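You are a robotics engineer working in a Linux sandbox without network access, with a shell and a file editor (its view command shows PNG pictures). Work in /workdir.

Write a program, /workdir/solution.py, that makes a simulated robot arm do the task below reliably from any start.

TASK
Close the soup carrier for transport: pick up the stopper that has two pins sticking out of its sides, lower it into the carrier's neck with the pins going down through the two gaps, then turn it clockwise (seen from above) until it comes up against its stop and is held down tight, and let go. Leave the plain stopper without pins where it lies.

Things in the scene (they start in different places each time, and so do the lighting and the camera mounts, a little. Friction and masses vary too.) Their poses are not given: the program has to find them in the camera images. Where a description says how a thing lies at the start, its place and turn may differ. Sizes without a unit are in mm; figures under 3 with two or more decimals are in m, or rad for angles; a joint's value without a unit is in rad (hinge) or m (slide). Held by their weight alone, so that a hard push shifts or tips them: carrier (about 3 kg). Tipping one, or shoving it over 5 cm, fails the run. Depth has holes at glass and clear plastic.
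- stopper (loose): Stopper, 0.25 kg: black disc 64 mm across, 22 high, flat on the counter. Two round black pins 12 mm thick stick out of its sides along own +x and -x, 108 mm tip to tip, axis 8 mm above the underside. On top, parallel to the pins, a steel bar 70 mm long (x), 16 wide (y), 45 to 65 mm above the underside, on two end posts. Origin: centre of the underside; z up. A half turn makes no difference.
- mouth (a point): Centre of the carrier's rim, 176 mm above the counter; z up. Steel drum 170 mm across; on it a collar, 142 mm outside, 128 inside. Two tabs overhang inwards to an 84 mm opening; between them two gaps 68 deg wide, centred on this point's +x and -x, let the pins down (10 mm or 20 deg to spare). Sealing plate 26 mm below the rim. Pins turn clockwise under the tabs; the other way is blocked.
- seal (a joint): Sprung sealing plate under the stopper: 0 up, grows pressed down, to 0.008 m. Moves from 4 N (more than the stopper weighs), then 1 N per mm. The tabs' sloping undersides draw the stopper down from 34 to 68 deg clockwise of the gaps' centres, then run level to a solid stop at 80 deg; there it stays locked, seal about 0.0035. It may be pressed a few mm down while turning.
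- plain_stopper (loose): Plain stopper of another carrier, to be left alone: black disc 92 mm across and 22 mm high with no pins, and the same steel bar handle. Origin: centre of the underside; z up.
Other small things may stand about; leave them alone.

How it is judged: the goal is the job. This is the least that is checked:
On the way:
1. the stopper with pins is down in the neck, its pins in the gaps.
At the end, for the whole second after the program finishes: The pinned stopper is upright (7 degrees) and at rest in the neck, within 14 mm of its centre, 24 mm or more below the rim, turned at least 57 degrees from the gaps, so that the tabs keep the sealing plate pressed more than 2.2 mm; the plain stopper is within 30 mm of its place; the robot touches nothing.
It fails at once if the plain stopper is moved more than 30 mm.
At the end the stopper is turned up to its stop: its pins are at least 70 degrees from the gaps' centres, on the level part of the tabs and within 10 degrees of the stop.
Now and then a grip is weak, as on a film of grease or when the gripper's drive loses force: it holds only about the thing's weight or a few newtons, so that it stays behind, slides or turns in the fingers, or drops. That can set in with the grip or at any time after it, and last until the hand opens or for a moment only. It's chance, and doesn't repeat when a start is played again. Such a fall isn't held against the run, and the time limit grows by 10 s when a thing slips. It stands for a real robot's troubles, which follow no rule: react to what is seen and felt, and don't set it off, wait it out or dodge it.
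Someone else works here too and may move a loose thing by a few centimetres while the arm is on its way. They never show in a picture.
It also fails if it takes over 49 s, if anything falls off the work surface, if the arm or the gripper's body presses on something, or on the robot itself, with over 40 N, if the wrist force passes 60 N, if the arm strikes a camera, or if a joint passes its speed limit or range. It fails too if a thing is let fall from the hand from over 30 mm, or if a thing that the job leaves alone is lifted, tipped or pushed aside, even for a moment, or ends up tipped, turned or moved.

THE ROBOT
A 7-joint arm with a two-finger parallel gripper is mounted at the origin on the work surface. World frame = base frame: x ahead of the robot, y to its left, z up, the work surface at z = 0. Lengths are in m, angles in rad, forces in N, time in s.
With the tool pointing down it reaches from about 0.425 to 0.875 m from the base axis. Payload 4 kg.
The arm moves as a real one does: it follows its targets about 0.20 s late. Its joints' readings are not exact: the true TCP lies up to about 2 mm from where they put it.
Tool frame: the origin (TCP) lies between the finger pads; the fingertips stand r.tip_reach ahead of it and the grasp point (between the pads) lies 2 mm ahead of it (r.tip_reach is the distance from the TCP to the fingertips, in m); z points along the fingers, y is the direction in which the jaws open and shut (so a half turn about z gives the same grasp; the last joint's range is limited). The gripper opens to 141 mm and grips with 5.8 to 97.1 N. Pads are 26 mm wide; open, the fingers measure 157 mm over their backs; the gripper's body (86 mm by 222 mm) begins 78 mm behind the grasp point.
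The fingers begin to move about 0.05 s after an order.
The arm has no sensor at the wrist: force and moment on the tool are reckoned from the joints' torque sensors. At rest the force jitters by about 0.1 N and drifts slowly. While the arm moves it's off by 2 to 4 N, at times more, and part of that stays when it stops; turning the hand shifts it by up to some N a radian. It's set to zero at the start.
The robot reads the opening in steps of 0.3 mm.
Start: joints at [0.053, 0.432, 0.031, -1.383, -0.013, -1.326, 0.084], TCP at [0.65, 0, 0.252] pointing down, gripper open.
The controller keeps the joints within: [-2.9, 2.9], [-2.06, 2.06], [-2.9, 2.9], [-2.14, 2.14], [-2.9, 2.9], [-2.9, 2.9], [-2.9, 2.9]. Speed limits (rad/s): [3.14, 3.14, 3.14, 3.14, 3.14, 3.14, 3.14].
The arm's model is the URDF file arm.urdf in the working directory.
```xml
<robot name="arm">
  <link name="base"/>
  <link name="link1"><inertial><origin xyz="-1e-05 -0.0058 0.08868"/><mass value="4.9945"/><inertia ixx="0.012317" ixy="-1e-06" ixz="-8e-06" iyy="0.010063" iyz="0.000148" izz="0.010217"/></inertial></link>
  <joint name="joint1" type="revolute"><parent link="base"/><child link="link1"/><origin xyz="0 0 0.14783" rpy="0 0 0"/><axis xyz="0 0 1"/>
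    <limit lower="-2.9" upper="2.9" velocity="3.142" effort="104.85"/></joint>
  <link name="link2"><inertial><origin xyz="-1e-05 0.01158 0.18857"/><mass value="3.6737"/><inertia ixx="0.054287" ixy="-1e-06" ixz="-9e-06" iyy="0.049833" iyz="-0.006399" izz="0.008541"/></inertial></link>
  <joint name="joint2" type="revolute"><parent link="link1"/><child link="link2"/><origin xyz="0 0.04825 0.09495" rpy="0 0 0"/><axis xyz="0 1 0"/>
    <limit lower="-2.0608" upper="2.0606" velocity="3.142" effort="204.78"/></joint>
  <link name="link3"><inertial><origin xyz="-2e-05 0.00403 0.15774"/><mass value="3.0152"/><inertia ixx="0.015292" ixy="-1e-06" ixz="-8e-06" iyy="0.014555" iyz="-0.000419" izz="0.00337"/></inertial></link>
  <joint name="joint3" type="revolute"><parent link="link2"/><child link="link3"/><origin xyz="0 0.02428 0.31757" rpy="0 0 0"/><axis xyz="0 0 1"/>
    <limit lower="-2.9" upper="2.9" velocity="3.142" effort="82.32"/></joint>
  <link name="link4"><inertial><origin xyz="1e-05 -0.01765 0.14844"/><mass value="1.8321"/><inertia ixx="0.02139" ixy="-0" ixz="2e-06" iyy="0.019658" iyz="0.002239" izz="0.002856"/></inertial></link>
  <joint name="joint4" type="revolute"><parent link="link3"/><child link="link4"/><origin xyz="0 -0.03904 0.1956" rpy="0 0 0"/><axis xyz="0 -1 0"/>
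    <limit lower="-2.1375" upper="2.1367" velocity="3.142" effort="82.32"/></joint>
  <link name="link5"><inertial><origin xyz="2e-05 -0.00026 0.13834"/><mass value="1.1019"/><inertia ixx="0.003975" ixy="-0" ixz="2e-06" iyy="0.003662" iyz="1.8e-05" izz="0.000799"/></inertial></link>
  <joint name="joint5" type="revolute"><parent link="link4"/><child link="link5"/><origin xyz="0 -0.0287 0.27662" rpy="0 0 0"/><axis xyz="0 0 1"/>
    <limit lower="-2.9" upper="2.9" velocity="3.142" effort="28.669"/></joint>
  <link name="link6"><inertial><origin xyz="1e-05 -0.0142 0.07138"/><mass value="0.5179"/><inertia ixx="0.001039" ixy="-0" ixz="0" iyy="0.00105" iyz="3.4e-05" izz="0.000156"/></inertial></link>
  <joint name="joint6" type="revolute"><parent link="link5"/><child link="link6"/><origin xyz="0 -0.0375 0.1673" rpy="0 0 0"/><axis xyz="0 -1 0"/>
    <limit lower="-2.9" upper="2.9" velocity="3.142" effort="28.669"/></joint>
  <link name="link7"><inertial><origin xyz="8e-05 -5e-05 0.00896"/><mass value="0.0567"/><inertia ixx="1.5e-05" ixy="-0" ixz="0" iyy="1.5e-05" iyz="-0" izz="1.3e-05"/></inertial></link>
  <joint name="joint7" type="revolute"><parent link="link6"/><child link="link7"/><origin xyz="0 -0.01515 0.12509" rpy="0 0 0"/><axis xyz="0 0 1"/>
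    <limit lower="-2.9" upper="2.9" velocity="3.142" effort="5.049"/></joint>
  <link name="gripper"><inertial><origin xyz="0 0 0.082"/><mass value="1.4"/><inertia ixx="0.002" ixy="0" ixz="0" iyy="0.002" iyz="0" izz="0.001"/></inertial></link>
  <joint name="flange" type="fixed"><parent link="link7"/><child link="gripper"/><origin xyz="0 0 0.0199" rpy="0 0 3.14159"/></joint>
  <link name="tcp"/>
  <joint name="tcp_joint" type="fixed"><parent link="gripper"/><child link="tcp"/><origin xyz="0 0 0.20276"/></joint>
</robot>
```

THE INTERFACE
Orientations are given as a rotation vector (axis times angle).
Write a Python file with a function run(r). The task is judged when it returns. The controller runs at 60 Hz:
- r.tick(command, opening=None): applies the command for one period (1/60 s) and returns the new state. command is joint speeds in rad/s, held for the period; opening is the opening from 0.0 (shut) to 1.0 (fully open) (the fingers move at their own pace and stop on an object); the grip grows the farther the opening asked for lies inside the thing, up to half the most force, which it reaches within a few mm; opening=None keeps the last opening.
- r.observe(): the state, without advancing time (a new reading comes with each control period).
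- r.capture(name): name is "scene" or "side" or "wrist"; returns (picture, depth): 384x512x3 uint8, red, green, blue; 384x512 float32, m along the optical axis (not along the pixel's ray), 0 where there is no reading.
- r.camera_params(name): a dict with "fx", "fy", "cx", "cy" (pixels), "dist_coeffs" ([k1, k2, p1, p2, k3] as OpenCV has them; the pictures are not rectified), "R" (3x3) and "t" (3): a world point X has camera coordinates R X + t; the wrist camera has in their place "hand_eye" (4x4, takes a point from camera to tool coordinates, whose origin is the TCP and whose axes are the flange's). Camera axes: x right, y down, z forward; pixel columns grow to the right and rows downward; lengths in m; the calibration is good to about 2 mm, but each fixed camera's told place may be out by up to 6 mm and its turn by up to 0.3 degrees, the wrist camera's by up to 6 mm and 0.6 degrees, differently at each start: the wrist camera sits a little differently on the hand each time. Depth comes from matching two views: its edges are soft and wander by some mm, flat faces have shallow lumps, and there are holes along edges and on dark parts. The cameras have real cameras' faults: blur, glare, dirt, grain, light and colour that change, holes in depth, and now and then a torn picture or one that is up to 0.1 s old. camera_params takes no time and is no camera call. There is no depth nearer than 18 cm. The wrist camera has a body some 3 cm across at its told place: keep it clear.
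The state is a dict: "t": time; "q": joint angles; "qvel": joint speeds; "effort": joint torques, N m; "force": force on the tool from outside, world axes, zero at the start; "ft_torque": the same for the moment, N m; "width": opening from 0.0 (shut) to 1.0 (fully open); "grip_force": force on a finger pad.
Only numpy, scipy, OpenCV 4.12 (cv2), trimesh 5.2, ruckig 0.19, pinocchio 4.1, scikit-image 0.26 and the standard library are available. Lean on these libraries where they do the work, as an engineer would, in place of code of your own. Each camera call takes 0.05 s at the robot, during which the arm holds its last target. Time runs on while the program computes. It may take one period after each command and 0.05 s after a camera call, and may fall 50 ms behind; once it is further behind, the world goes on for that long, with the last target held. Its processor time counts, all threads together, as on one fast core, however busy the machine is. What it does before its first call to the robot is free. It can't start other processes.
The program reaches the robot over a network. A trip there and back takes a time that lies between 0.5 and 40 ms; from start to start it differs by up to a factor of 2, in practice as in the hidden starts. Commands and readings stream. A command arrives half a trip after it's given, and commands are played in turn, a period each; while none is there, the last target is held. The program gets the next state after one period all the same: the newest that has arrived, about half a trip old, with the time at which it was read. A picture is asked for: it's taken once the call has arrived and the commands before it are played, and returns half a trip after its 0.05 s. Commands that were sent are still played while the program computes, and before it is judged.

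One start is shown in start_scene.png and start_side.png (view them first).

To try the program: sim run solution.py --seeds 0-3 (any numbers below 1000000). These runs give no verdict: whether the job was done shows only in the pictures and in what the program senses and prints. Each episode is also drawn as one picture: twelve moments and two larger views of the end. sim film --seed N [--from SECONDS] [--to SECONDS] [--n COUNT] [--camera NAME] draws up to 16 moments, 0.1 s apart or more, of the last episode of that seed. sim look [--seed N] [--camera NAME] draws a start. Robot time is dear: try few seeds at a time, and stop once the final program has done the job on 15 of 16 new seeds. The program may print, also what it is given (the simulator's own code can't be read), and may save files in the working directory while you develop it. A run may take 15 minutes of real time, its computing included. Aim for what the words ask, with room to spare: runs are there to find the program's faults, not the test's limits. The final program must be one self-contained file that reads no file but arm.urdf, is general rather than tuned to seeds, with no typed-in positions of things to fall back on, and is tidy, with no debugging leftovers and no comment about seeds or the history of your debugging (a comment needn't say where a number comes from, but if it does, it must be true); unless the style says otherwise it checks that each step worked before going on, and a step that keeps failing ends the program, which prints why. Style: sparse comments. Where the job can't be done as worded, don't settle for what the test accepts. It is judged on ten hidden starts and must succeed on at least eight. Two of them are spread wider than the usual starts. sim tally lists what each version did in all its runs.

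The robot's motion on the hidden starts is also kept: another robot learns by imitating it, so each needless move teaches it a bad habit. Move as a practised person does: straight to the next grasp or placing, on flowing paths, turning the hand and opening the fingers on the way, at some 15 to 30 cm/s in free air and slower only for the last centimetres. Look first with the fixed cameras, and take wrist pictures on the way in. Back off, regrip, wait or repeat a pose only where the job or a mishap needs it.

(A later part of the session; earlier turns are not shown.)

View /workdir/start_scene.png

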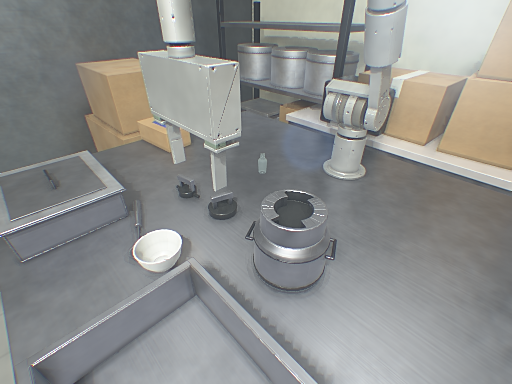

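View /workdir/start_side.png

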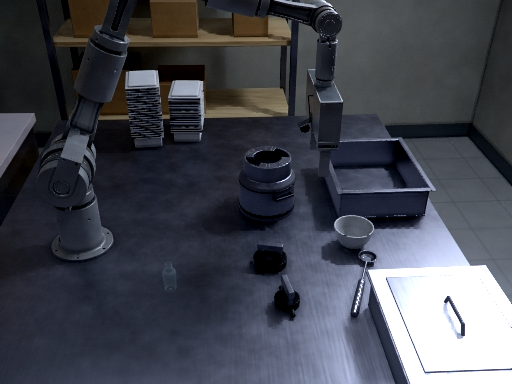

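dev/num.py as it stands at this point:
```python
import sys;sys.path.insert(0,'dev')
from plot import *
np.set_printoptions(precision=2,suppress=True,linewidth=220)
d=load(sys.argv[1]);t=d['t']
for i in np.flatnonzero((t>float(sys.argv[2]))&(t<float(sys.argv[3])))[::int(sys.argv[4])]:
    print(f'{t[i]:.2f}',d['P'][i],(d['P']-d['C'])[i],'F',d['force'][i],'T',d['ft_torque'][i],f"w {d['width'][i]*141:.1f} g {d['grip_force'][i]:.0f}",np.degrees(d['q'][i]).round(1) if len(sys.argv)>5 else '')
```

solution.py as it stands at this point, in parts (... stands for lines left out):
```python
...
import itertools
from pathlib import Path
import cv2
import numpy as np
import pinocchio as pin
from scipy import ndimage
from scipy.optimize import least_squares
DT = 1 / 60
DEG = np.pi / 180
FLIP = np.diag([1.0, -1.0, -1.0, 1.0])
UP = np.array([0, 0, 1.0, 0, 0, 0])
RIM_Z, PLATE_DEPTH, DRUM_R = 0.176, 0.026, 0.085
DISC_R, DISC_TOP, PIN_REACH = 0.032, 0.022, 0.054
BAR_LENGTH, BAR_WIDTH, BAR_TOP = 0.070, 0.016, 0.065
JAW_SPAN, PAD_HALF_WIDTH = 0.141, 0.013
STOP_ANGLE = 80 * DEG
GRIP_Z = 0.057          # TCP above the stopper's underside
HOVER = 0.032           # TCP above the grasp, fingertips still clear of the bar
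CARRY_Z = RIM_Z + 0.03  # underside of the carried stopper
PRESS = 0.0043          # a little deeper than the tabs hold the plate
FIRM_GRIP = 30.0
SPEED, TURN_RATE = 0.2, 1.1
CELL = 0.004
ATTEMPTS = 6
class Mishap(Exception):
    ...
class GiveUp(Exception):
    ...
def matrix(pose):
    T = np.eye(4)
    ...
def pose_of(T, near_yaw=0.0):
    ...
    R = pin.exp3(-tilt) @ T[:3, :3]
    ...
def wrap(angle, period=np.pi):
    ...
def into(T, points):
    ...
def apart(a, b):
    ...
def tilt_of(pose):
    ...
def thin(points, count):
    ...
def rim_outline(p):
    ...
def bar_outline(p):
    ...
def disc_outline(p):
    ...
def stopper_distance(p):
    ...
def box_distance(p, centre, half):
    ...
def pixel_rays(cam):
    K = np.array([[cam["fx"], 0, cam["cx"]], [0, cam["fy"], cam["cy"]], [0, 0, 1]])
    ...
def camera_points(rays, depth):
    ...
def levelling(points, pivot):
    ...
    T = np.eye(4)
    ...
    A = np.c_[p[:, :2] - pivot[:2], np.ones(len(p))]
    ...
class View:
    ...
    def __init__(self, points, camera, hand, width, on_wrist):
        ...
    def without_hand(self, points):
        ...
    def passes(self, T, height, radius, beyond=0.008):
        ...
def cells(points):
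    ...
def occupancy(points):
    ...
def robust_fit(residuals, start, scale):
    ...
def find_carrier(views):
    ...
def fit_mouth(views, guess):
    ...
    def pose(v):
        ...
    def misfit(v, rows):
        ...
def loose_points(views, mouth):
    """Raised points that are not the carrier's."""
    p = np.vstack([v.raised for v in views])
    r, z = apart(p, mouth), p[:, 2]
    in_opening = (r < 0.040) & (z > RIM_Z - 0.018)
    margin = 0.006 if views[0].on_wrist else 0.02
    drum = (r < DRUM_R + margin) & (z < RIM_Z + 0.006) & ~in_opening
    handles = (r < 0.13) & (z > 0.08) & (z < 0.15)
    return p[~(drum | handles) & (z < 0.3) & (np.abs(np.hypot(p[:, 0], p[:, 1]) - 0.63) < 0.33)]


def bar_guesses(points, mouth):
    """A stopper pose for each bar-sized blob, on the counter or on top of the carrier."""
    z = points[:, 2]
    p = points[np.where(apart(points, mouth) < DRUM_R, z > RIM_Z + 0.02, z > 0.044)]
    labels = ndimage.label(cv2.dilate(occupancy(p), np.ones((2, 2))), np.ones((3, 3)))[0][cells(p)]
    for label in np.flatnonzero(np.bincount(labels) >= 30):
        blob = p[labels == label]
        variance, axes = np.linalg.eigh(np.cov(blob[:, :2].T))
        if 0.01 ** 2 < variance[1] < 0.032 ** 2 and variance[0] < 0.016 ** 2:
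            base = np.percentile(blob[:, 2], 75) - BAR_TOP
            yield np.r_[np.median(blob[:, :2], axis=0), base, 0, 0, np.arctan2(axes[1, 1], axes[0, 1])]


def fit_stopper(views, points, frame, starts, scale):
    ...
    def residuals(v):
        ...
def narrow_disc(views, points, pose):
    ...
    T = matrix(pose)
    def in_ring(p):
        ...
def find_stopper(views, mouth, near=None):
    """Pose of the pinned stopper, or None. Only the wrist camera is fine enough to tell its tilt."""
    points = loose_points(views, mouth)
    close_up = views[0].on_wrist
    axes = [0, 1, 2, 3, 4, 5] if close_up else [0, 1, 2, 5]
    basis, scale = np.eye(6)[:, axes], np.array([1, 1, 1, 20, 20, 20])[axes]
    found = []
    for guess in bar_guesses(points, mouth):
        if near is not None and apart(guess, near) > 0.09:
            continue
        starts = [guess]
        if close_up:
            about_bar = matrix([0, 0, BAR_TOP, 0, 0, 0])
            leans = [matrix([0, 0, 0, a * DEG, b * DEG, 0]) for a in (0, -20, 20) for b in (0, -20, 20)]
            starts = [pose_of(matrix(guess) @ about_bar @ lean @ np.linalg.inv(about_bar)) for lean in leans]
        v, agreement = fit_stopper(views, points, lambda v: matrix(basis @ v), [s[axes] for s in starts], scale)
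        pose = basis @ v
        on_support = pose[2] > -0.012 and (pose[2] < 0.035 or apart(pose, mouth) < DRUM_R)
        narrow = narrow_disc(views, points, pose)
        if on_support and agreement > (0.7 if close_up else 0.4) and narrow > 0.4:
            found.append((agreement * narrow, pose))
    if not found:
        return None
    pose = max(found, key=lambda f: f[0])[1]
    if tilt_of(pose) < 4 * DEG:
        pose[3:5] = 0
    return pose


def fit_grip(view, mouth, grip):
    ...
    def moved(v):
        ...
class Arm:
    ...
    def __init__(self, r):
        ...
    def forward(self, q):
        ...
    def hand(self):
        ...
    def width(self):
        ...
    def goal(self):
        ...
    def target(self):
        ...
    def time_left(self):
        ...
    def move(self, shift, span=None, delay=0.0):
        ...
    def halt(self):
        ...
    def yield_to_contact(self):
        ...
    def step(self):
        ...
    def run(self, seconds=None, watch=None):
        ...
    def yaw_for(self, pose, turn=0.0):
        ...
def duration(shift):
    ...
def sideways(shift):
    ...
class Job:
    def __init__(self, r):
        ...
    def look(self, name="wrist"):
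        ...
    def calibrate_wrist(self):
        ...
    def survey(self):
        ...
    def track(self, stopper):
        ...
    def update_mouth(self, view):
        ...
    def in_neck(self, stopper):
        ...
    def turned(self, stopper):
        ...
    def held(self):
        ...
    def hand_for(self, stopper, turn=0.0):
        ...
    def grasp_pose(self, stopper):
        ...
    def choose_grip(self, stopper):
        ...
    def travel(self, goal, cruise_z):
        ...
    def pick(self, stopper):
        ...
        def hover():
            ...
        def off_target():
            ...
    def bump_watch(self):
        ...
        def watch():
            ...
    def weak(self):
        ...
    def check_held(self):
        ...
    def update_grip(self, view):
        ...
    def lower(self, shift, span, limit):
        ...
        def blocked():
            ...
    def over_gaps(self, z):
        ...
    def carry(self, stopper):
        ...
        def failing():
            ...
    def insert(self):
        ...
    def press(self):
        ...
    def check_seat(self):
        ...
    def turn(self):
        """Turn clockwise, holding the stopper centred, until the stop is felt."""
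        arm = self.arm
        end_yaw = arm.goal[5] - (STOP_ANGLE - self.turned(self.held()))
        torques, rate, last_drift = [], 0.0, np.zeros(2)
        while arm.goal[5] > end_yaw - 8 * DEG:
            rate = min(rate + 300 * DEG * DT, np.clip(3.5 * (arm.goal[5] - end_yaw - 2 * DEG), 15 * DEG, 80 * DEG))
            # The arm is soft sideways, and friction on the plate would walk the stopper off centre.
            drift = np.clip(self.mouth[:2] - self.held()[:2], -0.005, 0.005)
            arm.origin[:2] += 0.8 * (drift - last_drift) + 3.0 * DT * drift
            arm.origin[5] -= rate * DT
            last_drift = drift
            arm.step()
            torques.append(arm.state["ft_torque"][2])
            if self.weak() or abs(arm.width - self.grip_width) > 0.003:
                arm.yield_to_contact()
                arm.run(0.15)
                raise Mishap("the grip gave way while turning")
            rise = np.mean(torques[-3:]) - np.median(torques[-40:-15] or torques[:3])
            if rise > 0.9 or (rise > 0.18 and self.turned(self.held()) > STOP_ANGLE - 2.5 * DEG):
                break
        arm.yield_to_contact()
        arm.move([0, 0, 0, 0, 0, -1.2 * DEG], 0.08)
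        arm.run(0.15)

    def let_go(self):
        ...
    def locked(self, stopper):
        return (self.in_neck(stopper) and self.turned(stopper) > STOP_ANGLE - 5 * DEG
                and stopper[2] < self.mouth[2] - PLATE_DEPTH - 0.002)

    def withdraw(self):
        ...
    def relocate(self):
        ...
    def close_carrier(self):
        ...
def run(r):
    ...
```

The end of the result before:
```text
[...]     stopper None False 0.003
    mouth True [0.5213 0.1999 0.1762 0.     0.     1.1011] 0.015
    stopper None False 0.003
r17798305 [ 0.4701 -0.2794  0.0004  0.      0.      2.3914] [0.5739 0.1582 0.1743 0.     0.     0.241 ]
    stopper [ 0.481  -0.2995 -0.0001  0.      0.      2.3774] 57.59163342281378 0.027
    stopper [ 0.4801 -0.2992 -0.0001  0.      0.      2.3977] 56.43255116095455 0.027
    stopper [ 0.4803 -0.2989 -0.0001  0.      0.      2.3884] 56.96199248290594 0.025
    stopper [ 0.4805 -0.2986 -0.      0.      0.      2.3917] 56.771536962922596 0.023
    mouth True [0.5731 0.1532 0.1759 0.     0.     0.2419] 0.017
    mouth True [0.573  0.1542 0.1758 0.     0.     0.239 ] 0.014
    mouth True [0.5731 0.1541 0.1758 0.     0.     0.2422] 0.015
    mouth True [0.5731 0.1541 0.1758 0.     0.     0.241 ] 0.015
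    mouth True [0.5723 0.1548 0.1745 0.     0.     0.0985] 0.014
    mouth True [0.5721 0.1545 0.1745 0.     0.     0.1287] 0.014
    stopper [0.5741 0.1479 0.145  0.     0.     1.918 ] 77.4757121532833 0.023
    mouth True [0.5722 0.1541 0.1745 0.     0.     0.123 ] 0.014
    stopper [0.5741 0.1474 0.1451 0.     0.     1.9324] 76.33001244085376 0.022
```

```bash
cd /workdir; python - <<'E'
s=open('solution.py').read()
s=s.replace(""" & (z < 0.3) & (np.abs(np.hypot(p[:, 0], p[:, 1]) - 0.63) < 0.33)]""",""" & (z < 0.3)]""")
s=s.replace("""        if near is not None and apart(guess, near) > 0.09:
            continue
""","""        on_carrier = apart(guess, mouth) < DRUM_R
        if not (0.3 < apart(guess, (0, 0)) < 0.9 and (on_carrier or guess[2] < 0.04)):
            continue
        if near is not None and apart(guess, near) > 0.09:
            continue
""")
s=s.replace("""        on_support = pose[2] > -0.012 and (pose[2] < 0.035 or apart(pose, mouth) < DRUM_R)
        narrow = narrow_disc(views, points, pose)
        if on_support and agreement > (0.7 if close_up else 0.4) and narrow > 0.4:
            found.append((agreement * narrow, pose))
""","""        narrow = narrow_disc(views, points, pose)
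        if agreement > (0.7 if close_up else 0.55) and narrow > 0.35:
            off_counter = 0.0 if on_carrier else abs(pose[2])
            found.append((agreement + 0.5 * narrow - 20 * off_counter, pose))
""")
s=s.replace("""    z = points[:, 2]
    p = points[np.where(apart(points, mouth) < DRUM_R, z > RIM_Z + 0.02, z > 0.044)]
""","""    z = points[:, 2]
    p = points[np.where(apart(points, mouth) < DRUM_R, z > RIM_Z + 0.02, z > 0.044) & (apart(points, (0, 0)) < 1)]
""")
open('solution.py','w').write(s)
E
OMP_NUM_THREADS=1 OPENBLAS_NUM_THREADS=1 python dev/t3.py | head -52
cat > dev/go.sh <<'E'
cd /workdir; cat solution.py dev/rec.py > dev/logged.py; sim run dev/logged.py --seeds $1 | grep -v drawn
E
bash dev/go.sh 0-3
```

```text
      fit [ 0.5279 -0.0694  0.0022  1.9328] 0.7 0.028s
      narrow 0.1
      fit [ 0.592  -0.3868 -0.0034  2.7627] 0.82 0.027s
      narrow 0.73
data/g17482641.pkl [ 0.592  -0.3868 -0.0034  0.      0.      2.7627] [0.4197 0.2007 0.1754 0.     0.     0.1605] [ 0.     0.    -0.057 -0.     0.     0.   ] 0.202725384
      fit [ 0.471  -0.2782 -0.0007  2.3074] 0.85 0.026s
      narrow 0.83
      fit [ 0.545  -0.0869  0.      2.33  ] 0.71 0.031s
      narrow 0.14
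data/g17482644.pkl [ 0.471  -0.2782 -0.0007  0.      0.      2.3074] [0.5739 0.1582 0.1743 0.     0.     0.241 ] [ 0.     0.    -0.057 -0.     0.     0.   ] 0.1990746189999999
      fit [ 0.4235 -0.0922 -0.0004  3.0753] 0.61 0.027s
      narrow 0.11
      fit [ 0.5349 -0.4253  0.0012  1.8858] 0.88 0.028s
      narrow 0.86
data/g17482650.pkl [ 0.5349 -0.4253  0.0012  0.      0.      1.8858] [0.4817 0.2282 0.1743 0.     0.     0.7293] [ 0.     0.    -0.057 -0.     0.     0.   ] 0.19790424800000006
      fit [ 0.5009 -0.1244  0.0003 -2.7614] 0.63 0.025s
      narrow 0.1
      fit [ 0.5755 -0.3936 -0.0026  2.7385] 0.77 0.026s
      narrow 0.56
data/g17482721.pkl [ 0.5755 -0.3936 -0.0026  0.      0.      2.7385] [0.5255 0.2008 0.1743 0.     0.     1.0864] [ 0.     0.    -0.057 -0.     0.     0.   ] 0.19564561599999997
      fit [ 0.4824 -0.2663  0.0018  2.6505] 0.62 0.031s
      narrow 0.12
      fit [ 0.5207 -0.0949  0.0002  1.8084] 0.84 0.026s
      narrow 0.92
data/g17485892.pkl [ 0.5207 -0.0949  0.0002  0.      0.      1.8084] [0.4819 0.1188 0.1744 0.     0.     0.432 ] [ 0.     0.    -0.057 -0.     0.     0.   ] 0.19287287100000006
      fit [ 0.4909 -0.0969  0.0006  2.8396] 0.63 0.031s
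      narrow 0.08
      fit [ 0.5252 -0.2995 -0.0022  1.9048] 0.83 0.028s
      narrow 0.88
data/g17486215.pkl [ 0.5252 -0.2995 -0.0022  0.      0.      1.9048] [0.4533 0.2667 0.175  0.     0.     0.203 ] [ 0.     0.    -0.057 -0.     0.     0.   ] 0.20219743300000004
      fit [ 0.5144 -0.3079  0.0038  0.8394] 0.63 0.032s
      narrow 0.18
      fit [ 0.6556 -0.1788 -0.0009  1.7001] 0.84 0.032s
      narrow 0.94
data/g17486848.pkl [ 0.6556 -0.1788 -0.0009  0.      0.      1.7001] [0.5987 0.2713 0.1743 0.     0.     0.5366] [ 0.     0.    -0.057 -0.     0.     0.   ] 0.22072839500000008
      fit [ 0.4387 -0.0572  0.0008  2.6294] 0.64 0.027s
      narrow 0.2
      fit [ 0.4103 -0.5977  0.0085  1.9718] 0.18 0.028s
      narrow 0.92
      fit [ 0.5209 -0.2991  0.0006 -2.9989] 0.79 0.029s
      narrow 0.81
data/g17486886.pkl [ 0.5209 -0.2991  0.0006  0.      0.     -2.9989] [0.4843 0.2704 0.175  0.     0.     0.3663] [ 0.     0.    -0.057 -0.     0.     0.   ] 0.23452245100000013
      fit [ 0.529  -0.0638  0.0003  1.929 ] 0.67 0.029s
      narrow 0.06
      fit [ 0.5904 -0.3873 -0.0035  2.8148] 0.81 0.029s
      narrow 0.79
r17798824 [ 0.5904 -0.3873 -0.0035  0.      0.      2.8148] [0.4199 0.2006 0.1754 0.     0.     0.1584]
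  t=2.21 view 0.006
      fit [ 0.5928 -0.3923 -0.0003 -0.0015  0.0017  2.8981] 0.97 0.017s
      narrow 0.99
    stopper [ 0.5928 -0.3923 -0.0003  0.      0.      2.8981] 23.023098469041415 0.029
  t=2.56 view 0.006
seed 0: ran (13.22 s, 0.18 s of it while the program computed)
  peaks (forces smoothed over 0.04 s; joint_speed as a share of its limit): {'wrist_N': 8.09, 'joint_speed': 0.45}
  printed:
    Locked: turned 77.3 deg, 29.3 mm below the rim, 0.7 mm off centre.
    log r18444632
seed 1: ran (13.12 s, 0.18 s of it while the program computed)
  peaks (forces smoothed over 0.04 s; joint_speed as a share of its limit): {'wrist_N': 7.98, 'joint_speed': 0.44}
  printed:
    Locked: turned 77.0 deg, 29.3 mm below the rim, 0.2 mm off centre.
    log r18444139
seed 2: ran (12.45 s, 0.17 s of it while the program computed)
  peaks (forces smoothed over 0.04 s; joint_speed as a share of its limit): {'wrist_N': 7.47, 'joint_speed': 0.42}; upsets: ['stopper was moved 19 mm at 2.1 s']
  printed:
    Locked: turned 76.6 deg, 29.5 mm below the rim, 0.3 mm off centre.
    log r18443556
seed 3: ran (13.48 s, 0.17 s of it while the program computed)
  peaks (forces smoothed over 0.04 s; joint_speed as a share of its limit): {'wrist_N': 8.38, 'joint_speed': 0.44}; upsets: ['stopper was moved 25 mm at 1.7 s']
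  printed:
    Locked: turned 77.4 deg, 29.4 mm below the rim, 0.5 mm off centre.
    log r18444064
4 run
Exception ignored on flushing sys.stdout:
BrokenPipeError: [Errno 32] Broken pipe
```

```bash
cd /workdir; python dev/plot.py r18443556; python dev/num.py r18443556 9.8 11.8 2;python dev/num.py r18444632 11.2 12.4 2
```

View /workdir/pics/p.png

View /workdir/pics/w.png

```text
9.82 [573.2  152.46 203.14 -62.77] [  2.17 -14.98  -0.29   2.65] F [-3.82 -6.27  5.26] T [-1.16  0.48  0.46] w 15.8 g 49 
9.85 [573.19 152.64 203.16 -63.26] [  2.13 -14.86  -0.27   2.66] F [-2.82 -5.97  4.6 ] T [-1.    0.33  0.5 ] w 15.8 g 49 
9.88 [573.24 153.09 203.17 -63.83] [  2.25 -14.17  -0.26   2.58] F [-2.02 -5.3   3.28] T [-0.85  0.09  0.38] w 15.8 g 49 
9.92 [573.26 153.56 203.18 -64.34] [  2.08 -12.1   -0.22   2.19] F [-2.08 -6.38  3.21] T [-0.95  0.05  0.44] w 15.8 g 49 
9.95 [573.25 153.96 203.18 -64.85] [ 0.72 -3.62 -0.09  0.87] F [-2.   -5.86  3.58] T [-1.13  0.11  0.41] w 15.8 g 49 
9.98 [573.26 154.43 203.18 -65.29] [-0.01  1.09 -0.01 -0.  ] F [-1.3  -7.01  3.81] T [-1.16  0.11  0.42] w 15.8 g 49 
10.02 [573.24 154.81 203.22 -65.53] [-0.02  1.48  0.03 -0.23] F [-1.87 -5.67  4.26] T [-1.02  0.06  0.32] w 15.8 g 49 
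10.05 [573.23 154.85 203.23 -65.57] [-0.04  1.52  0.04 -0.28] F [-1.68 -5.47  4.85] T [-0.99  0.1   0.32] w 15.8 g 49 
10.08 [573.24 154.81 203.22 -65.58] [-0.03  1.48  0.03 -0.29] F [-1.65 -4.97  4.55] T [-0.82  0.1   0.31] w 15.8 g 49 
10.12 [573.41 155.1  203.2  -65.67] [ 0.14  1.76  0.   -0.37] F [-0.89 -5.15  1.99] T [-0.28 -0.38  0.09] w 16.4 g 1 
10.15 [573.81 157.43 202.65 -65.84] [ 0.54  4.1  -0.55 -0.55] F [-1.92 -2.55 -1.58] T [ 0.05 -0.18  0.08] w 18.9 g 0 
10.18 [573.42 159.52 202.35 -65.79] [ 0.16  6.19 -0.84 -0.5 ] F [-2.53 -0.15 -0.55] T [ 0.31 -0.03  0.11] w 22.6 g 0 
10.22 [572.9  161.23 202.47 -65.55] [-0.37  7.9  -0.73 -0.25] F [-1.81 -0.49  0.03] T [0.22 0.02 0.1 ] w 26.7 g 0 
10.25 [572.17 162.65 202.51 -65.26] [-1.1   9.31 -0.68  0.04] F [-2.32 -1.68 -0.69] T [ 0.19 -0.1   0.13] w 31.3 g 0 
10.28 [571.7  162.62 202.37 -65.12] [-1.57  9.28 -0.82  0.17] F [-2.22  0.63 -0.95] T [ 0.29 -0.06  0.08] w 36.0 g 0 
10.32 [571.69 160.76 202.53 -65.13] [-1.58  7.43 -0.78  0.16] F [-0.9  -1.99 -0.85] T [ 0.05 -0.09  0.1 ] w 40.6 g 0 
10.35 [572.11 159.04 202.81 -65.17] [-1.15  5.71 -1.44  0.12] F [-2.3  -1.52 -0.22] T [ 0.03 -0.05  0.04] w 45.3 g 0 
10.38 [572.77 157.63 202.8  -65.22] [-0.5   4.3  -3.32  0.07] F [-1.59 -1.28 -0.2 ] T [ 0.06 -0.1   0.07] w 49.9 g 0 
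10.42 [573.09 156.29 202.83 -65.29] [-0.17  2.96 -6.    0.  ] F [-1.53 -1.63 -0.37] T [ 0.07 -0.04  0.09] w 54.9 g 0 
10.45 [573.27 154.92 203.01 -65.36] [ 0.01  1.59 -9.31 -0.07] F [-1.47 -1.5  -0.06] T [ 0.07 -0.08  0.07] w 59.2 g 0 
10.48 [573.21 153.55 203.06 -65.44] [ -0.05   0.22 -13.41  -0.14] F [-2.1  -1.7  -1.58] T [ 0.07 -0.15  0.06] w 61.7 g 0 
10.52 [572.91 152.35 203.42 -65.48] [ -0.35  -0.98 -17.73  -0.18] F [-2.12 -2.66 -0.99] T [-0.08 -0.07  0.03] w 62.9 g 0 
10.55 [572.62 152.07 204.52 -65.47] [ -0.64  -1.26 -21.68  -0.17] F [-1.98 -2.38 -1.21] T [ 0.04 -0.04  0.09] w 63.6 g 0 
10.58 [572.5  152.25 206.51 -65.44] [ -0.76  -1.08 -24.96  -0.15] F [-1.42 -1.68 -1.72] T [ 0.09 -0.04  0.08] w 63.6 g 0 
10.62 [572.55 152.33 209.51 -65.42] [ -0.7   -0.99 -27.29  -0.12] F [-1.64 -1.05 -1.69] T [ 0.07 -0.06  0.02] w 63.9 g 0 
10.65 [572.78 152.36 213.31 -65.39] [ -0.48  -0.97 -28.7   -0.1 ] F [-0.99 -0.64 -0.61] T [0.02 0.01 0.03] w 63.9 g 0 
10.68 [573.09 152.34 217.68 -65.37] [ -0.17  -0.99 -29.25  -0.08] F [-1.18 -1.01 -1.38] T [ 0.07 -0.06  0.05] w 63.9 g 0 
10.72 [573.38 152.31 222.43 -65.35] [  0.12  -1.02 -28.99  -0.06] F [-1.08 -0.92 -0.91] T [ 0.04 -0.07  0.04] w 63.9 g 0 
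10.75 [573.62 152.3  227.41 -65.33] [  0.36  -1.03 -27.92  -0.04] F [-1.49 -2.47 -0.55] T [ 0.11 -0.05  0.16] w 63.9 g 0 
10.78 [573.86 152.23 232.45 -65.31] [  0.59  -1.1  -26.08  -0.02] F [-2.01 -1.34 -0.83] T [ 0.08 -0.13  0.07] w 63.9 g 0 
10.82 [574.06 152.15 237.41 -65.32] [  0.79  -1.18 -23.52  -0.03] F [-2.25 -2.62 -0.54] T [ 0.14 -0.13  0.14] w 63.9 g 0 
10.85 [574.22 152.03 242.14 -65.34] [  0.95  -1.3  -20.3   -0.05] F [-2.23 -2.11  0.01] T [ 0.09 -0.09  0.09] w 63.9 g 0 
10.88 [574.33 151.91 246.48 -65.35] [  1.06  -1.42 -16.54  -0.06] F [-2.06 -2.19 -0.41] T [ 0.12 -0.12  0.11] w 63.9 g 0 
10.92 [574.41 151.77 250.35 -65.37] [  1.15  -1.56 -12.67  -0.08] F [-1.23 -2.18  0.3 ] T [ 0.1  -0.07  0.12] w 63.9 g 0 
10.95 [574.46 151.66 253.6  -65.38] [ 1.19 -1.67 -9.42 -0.09] F [-1.08 -1.91 -0.04] T [ 0.11 -0.09  0.11] w 63.9 g 0 
10.98 [574.45 151.6  256.17 -65.39] [ 1.18 -1.74 -6.85 -0.09] F [-1.54 -2.32  0.8 ] T [ 0.1  -0.04  0.14] w 63.9 g 0 
11.02 [574.39 151.61 258.1  -65.38] [ 1.13 -1.72 -4.93 -0.09] F [-1.76 -2.57  0.85] T [ 0.09 -0.03  0.14] w 63.9 g 0 
11.05 [574.26 151.69 259.49 -65.38] [ 0.99 -1.64 -3.53 -0.09] F [-1.44 -1.47  0.11] T [ 0.07 -0.04  0.08] w 63.9 g 0 
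11.21 [422.7  201.44 202.69 -69.  ] [ 0.43  0.28 -7.44  0.08] F [ 5.63 -6.27 -1.32] T [-1.07 -0.84 -0.36] w 57.1 g 0 
11.24 [422.32 201.12 202.7  -68.99] [  0.04  -0.04 -11.26   0.09] F [ 5.4  -6.51 -1.19] T [-1.12 -0.79 -0.36] w 60.5 g 0 
11.28 [421.6  200.65 202.69 -68.98] [ -0.67  -0.5  -15.71   0.1 ] F [ 4.5  -6.34 -1.8 ] T [-1.1  -0.68 -0.35] w 62.3 g 0 
11.31 [420.76 200.01 203.19 -68.97] [ -1.51  -1.14 -20.1    0.11] F [ 4.84 -5.97 -2.6 ] T [-1.01 -0.81 -0.32] w 63.3 g 0 
11.34 [420.49 199.52 204.82 -68.98] [ -1.78  -1.63 -23.66   0.1 ] F [ 4.33 -5.39 -2.64] T [-0.92 -0.69 -0.28] w 63.6 g 0 
11.38 [420.77 199.27 207.58 -68.99] [ -1.5   -1.89 -26.24   0.09] F [ 5.48 -6.24 -1.21] T [-1.02 -0.93 -0.31] w 63.9 g 0 
11.41 [421.28 199.1  211.13 -69.  ] [ -0.99  -2.05 -28.     0.07] F [ 5.98 -5.91 -2.02] T [-0.98 -0.92 -0.31] w 63.9 g 0 
11.44 [421.83 198.99 215.28 -69.03] [ -0.44  -2.16 -28.96   0.05] F [ 5.68 -6.27 -1.39] T [-1.03 -0.89 -0.32] w 63.9 g 0 
11.47 [422.27 198.99 219.83 -69.07] [  0.    -2.16 -29.17   0.01] F [ 5.93 -5.71 -1.99] T [-0.96 -0.89 -0.3 ] w 63.9 g 0 
11.51 [422.67 198.98 224.63 -69.11] [  0.4   -2.17 -28.61  -0.03] F [ 5.98 -5.62 -0.91] T [-0.93 -0.94 -0.3 ] w 63.9 g 0 
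11.54 [422.98 198.97 229.48 -69.13] [  0.71  -2.18 -27.37  -0.05] F [ 6.75 -5.8  -0.3 ] T [-0.95 -1.1  -0.31] w 63.9 g 0 
11.57 [423.18 198.99 234.24 -69.14] [  0.91  -2.16 -25.46  -0.06] F [ 6.58 -5.97 -0.32] T [-1.   -1.06 -0.31] w 63.9 g 0 
11.61 [423.32 198.98 238.83 -69.15] [  1.04  -2.17 -22.88  -0.08] F [ 5.14 -5.78  0.24] T [-0.96 -0.86 -0.33] w 63.9 g 0 
11.64 [423.42 198.94 243.17 -69.17] [  1.14  -2.21 -19.64  -0.09] F [ 5.29 -6.07  0.46] T [-1.   -0.86 -0.33] w 63.9 g 0 
11.68 [423.49 198.97 247.16 -69.19] [  1.22  -2.19 -15.86  -0.11] F [ 5.95 -6.96 -0.37] T [-1.12 -0.94 -0.37] w 63.9 g 0 
11.71 [423.55 199.03 250.7  -69.2 ] [  1.27  -2.12 -12.32  -0.12] F [ 7.06 -6.06  0.07] T [-1.01 -1.12 -0.32] w 63.9 g 0 
11.74 [423.6  199.1  253.68 -69.21] [ 1.32 -2.05 -9.34 -0.13] F [ 6.01 -6.93  0.27] T [-1.17 -0.95 -0.36] w 63.9 g 0 
11.78 [423.58 199.17 256.01 -69.21] [ 1.3  -1.99 -7.01 -0.13] F [ 6.23 -5.92  0.04] T [-1.   -0.95 -0.33] w 63.9 g 0 
11.81 [423.47 199.33 257.77 -69.2 ] [ 1.2  -1.82 -5.24 -0.12] F [ 6.34 -5.93 -0.46] T [-1.   -1.   -0.31] w 63.9 g 0
```

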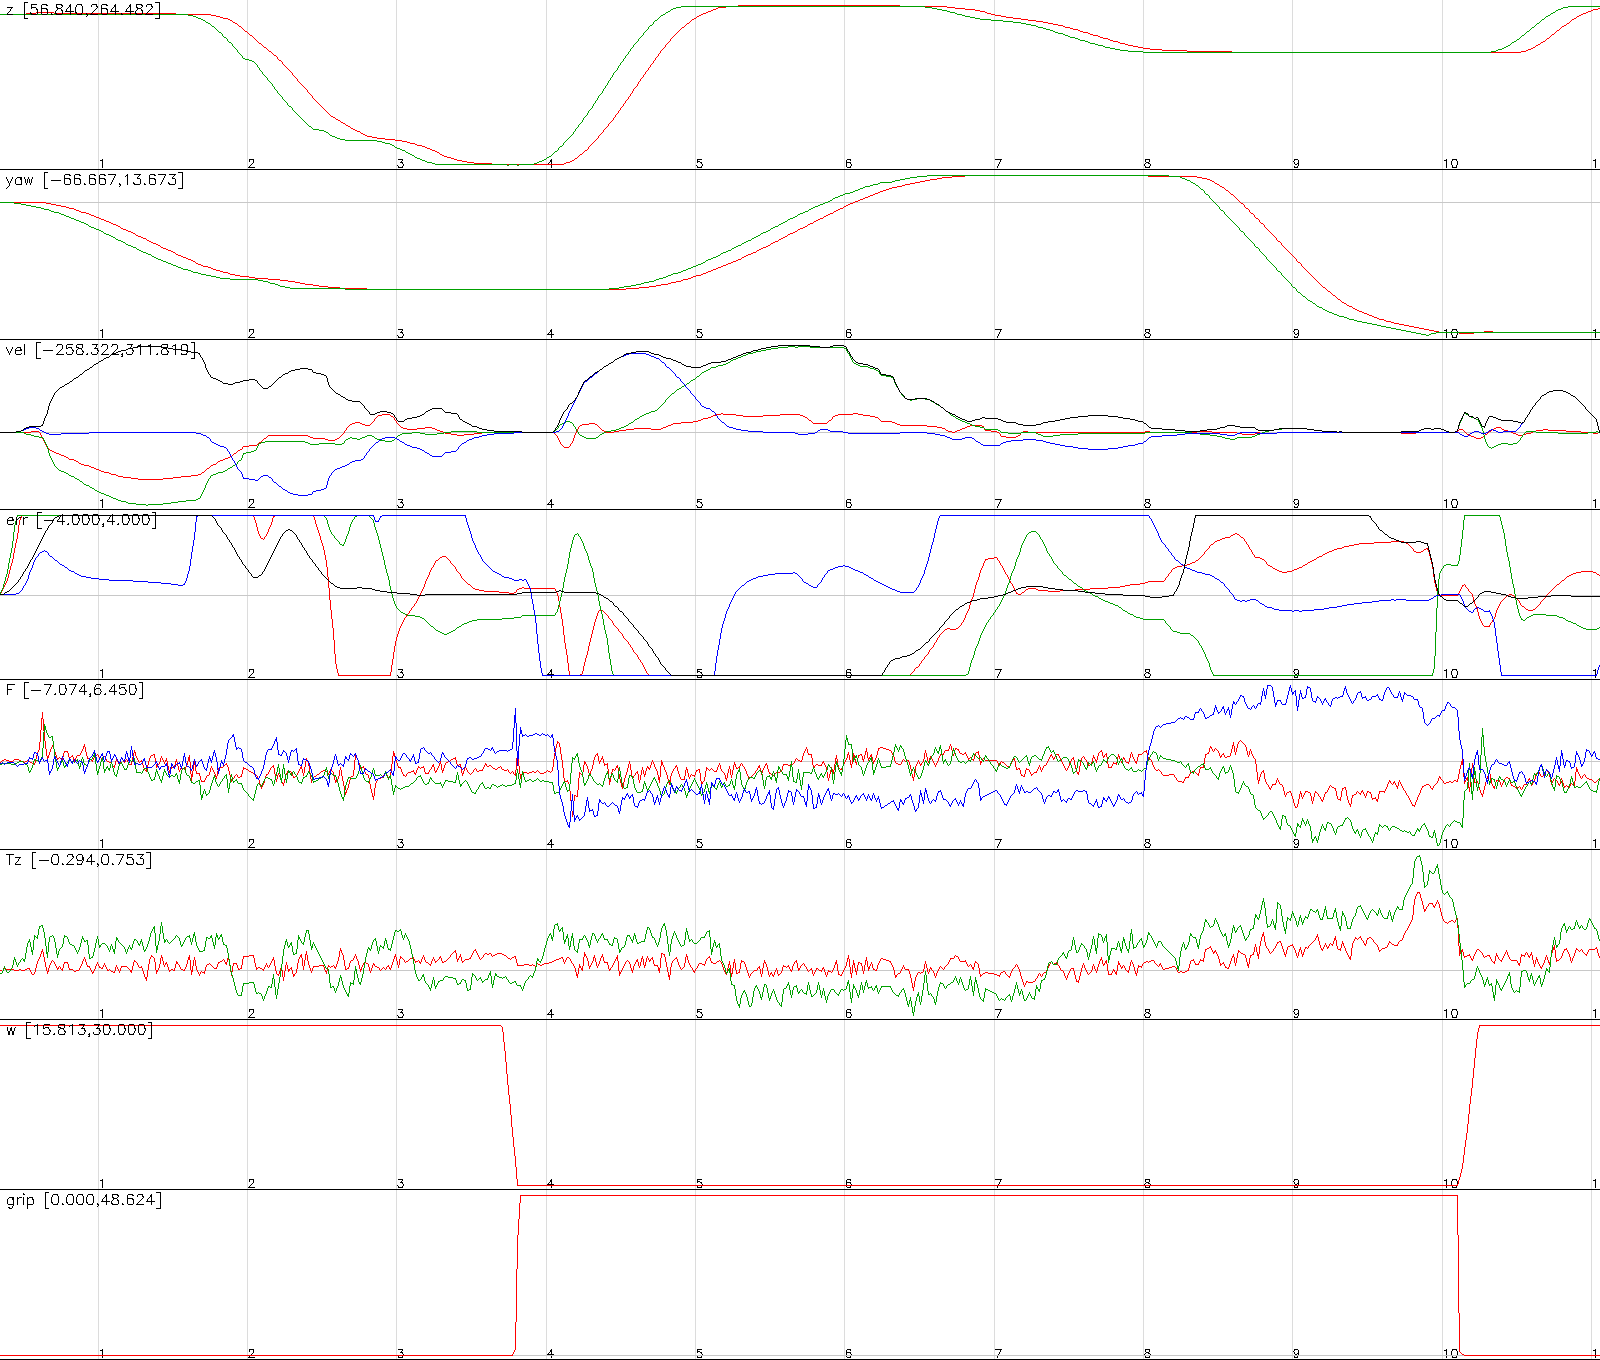

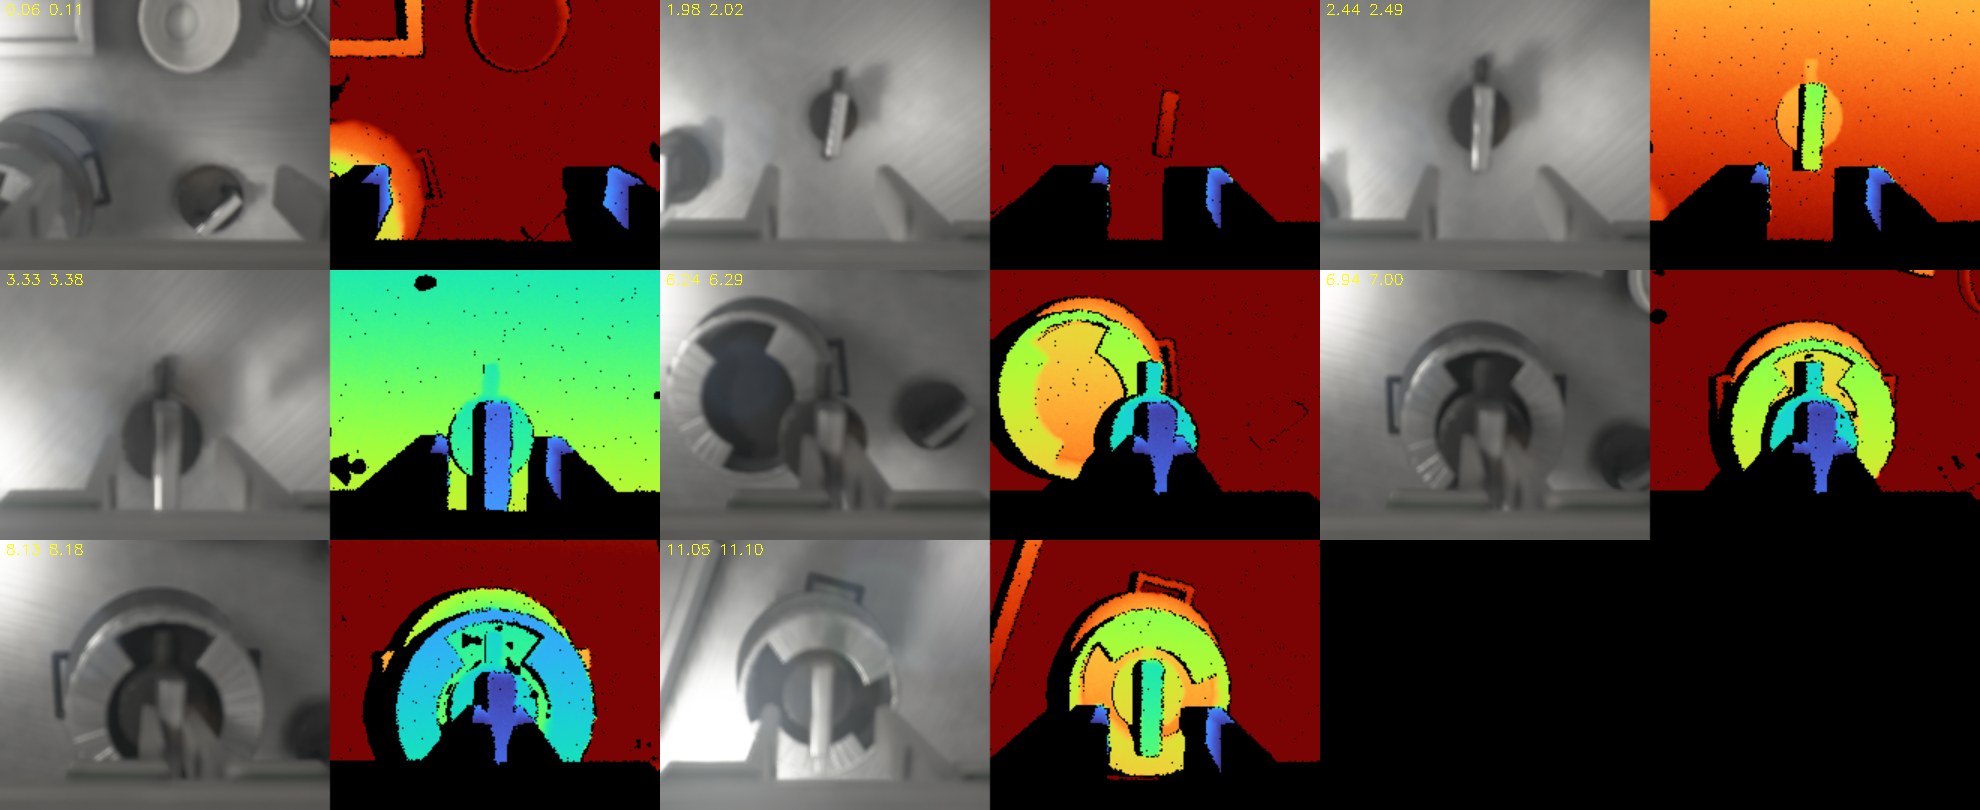

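```bash
cd /workdir; python - <<'E'
s=open('solution.py').read()
s=s.replace("""self.turned(self.held()) > STOP_ANGLE - 2.5 * DEG""","""self.turned(self.held()) > STOP_ANGLE - 4.5 * DEG""")
s=s.replace("""        arm.move([0, 0, 0, 0, 0, -1.2 * DEG], 0.08)
        arm.run(0.15)""","""        arm.move([0, 0, 0, 0, 0, -2 * DEG], 0.08)
        arm.run(0.3)""")
s=s.replace("self.turned(stopper) > STOP_ANGLE - 5 * DEG","self.turned(stopper) > STOP_ANGLE - 6.5 * DEG")
s=s.replace("end_yaw - 2 * DEG), 15","end_yaw - 3 * DEG), 15")
open('solution.py','w').write(s)
E
bash dev/go.sh 4-11
```

```text
seed 4: ran (12.82 s, 0.17 s of it while the program computed)
  peaks (forces smoothed over 0.04 s; joint_speed as a share of its limit): {'wrist_N': 8.69, 'joint_speed': 0.44}
  printed:
    Locked: turned 77.8 deg, 29.5 mm below the rim, 0.7 mm off centre.
    log r18491250
seed 5: ran (11.48 s, 0.17 s of it while the program computed)
  peaks (forces smoothed over 0.04 s; joint_speed as a share of its limit): {'wrist_N': 8.51, 'joint_speed': 0.44}
  printed:
    Locked: turned 76.8 deg, 29.3 mm below the rim, 0.6 mm off centre.
    log r18490032
seed 6: ran (11.82 s, 0.17 s of it while the program computed)
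  peaks (forces smoothed over 0.04 s; joint_speed as a share of its limit): {'wrist_N': 7.72, 'joint_speed': 0.42}
  printed:
    Locked: turned 77.2 deg, 29.4 mm below the rim, 0.7 mm off centre.
    log r18490577
seed 7: ran (12.9 s, 0.17 s of it while the program computed)
  peaks (forces smoothed over 0.04 s; joint_speed as a share of its limit): {'wrist_N': 7.14, 'joint_speed': 0.43}
  printed:
    Locked: turned 75.6 deg, 29.4 mm below the rim, 0.5 mm off centre.
    log r18491567
seed 8: ran (12.39 s, 0.28 s of it while the program computed)
  peaks (forces smoothed over 0.04 s; joint_speed as a share of its limit): {'wrist_N': 4.83, 'joint_speed': 0.45}; upsets: ['stopper was moved 16 mm at 1.9 s']
  printed:
    Locked: turned 77.5 deg, 29.4 mm below the rim, 3.7 mm off centre.
    log r18515247
seed 9: ran (11.21 s, 0.17 s of it while the program computed)
  peaks (forces smoothed over 0.04 s; joint_speed as a share of its limit): {'wrist_N': 8.27, 'joint_speed': 0.47}; upsets: ['stopper was moved 22 mm at 1.8 s']
  printed:
    Locked: turned 77.1 deg, 29.3 mm below the rim, 0.4 mm off centre.
    log r18507244
seed 10: ran (12.04 s, 0.17 s of it while the program computed)
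  peaks (forces smoothed over 0.04 s; joint_speed as a share of its limit): {'wrist_N': 8.28, 'joint_speed': 0.53}
  printed:
    Locked: turned 76.2 deg, 29.5 mm below the rim, 1.1 mm off centre.
    log r18509386
seed 11: ran (13.04 s, 0.22 s of it while the program computed)
  peaks (forces smoothed over 0.04 s; joint_speed as a share of its limit): {'wrist_N': 8.12, 'joint_speed': 0.44}
  printed:
    At 3.7 s the grip went weak; looking again.
    Locked: turned 77.2 deg, 29.4 mm below the rim, 0.7 mm off centre.
    log r18514353
8 run
```

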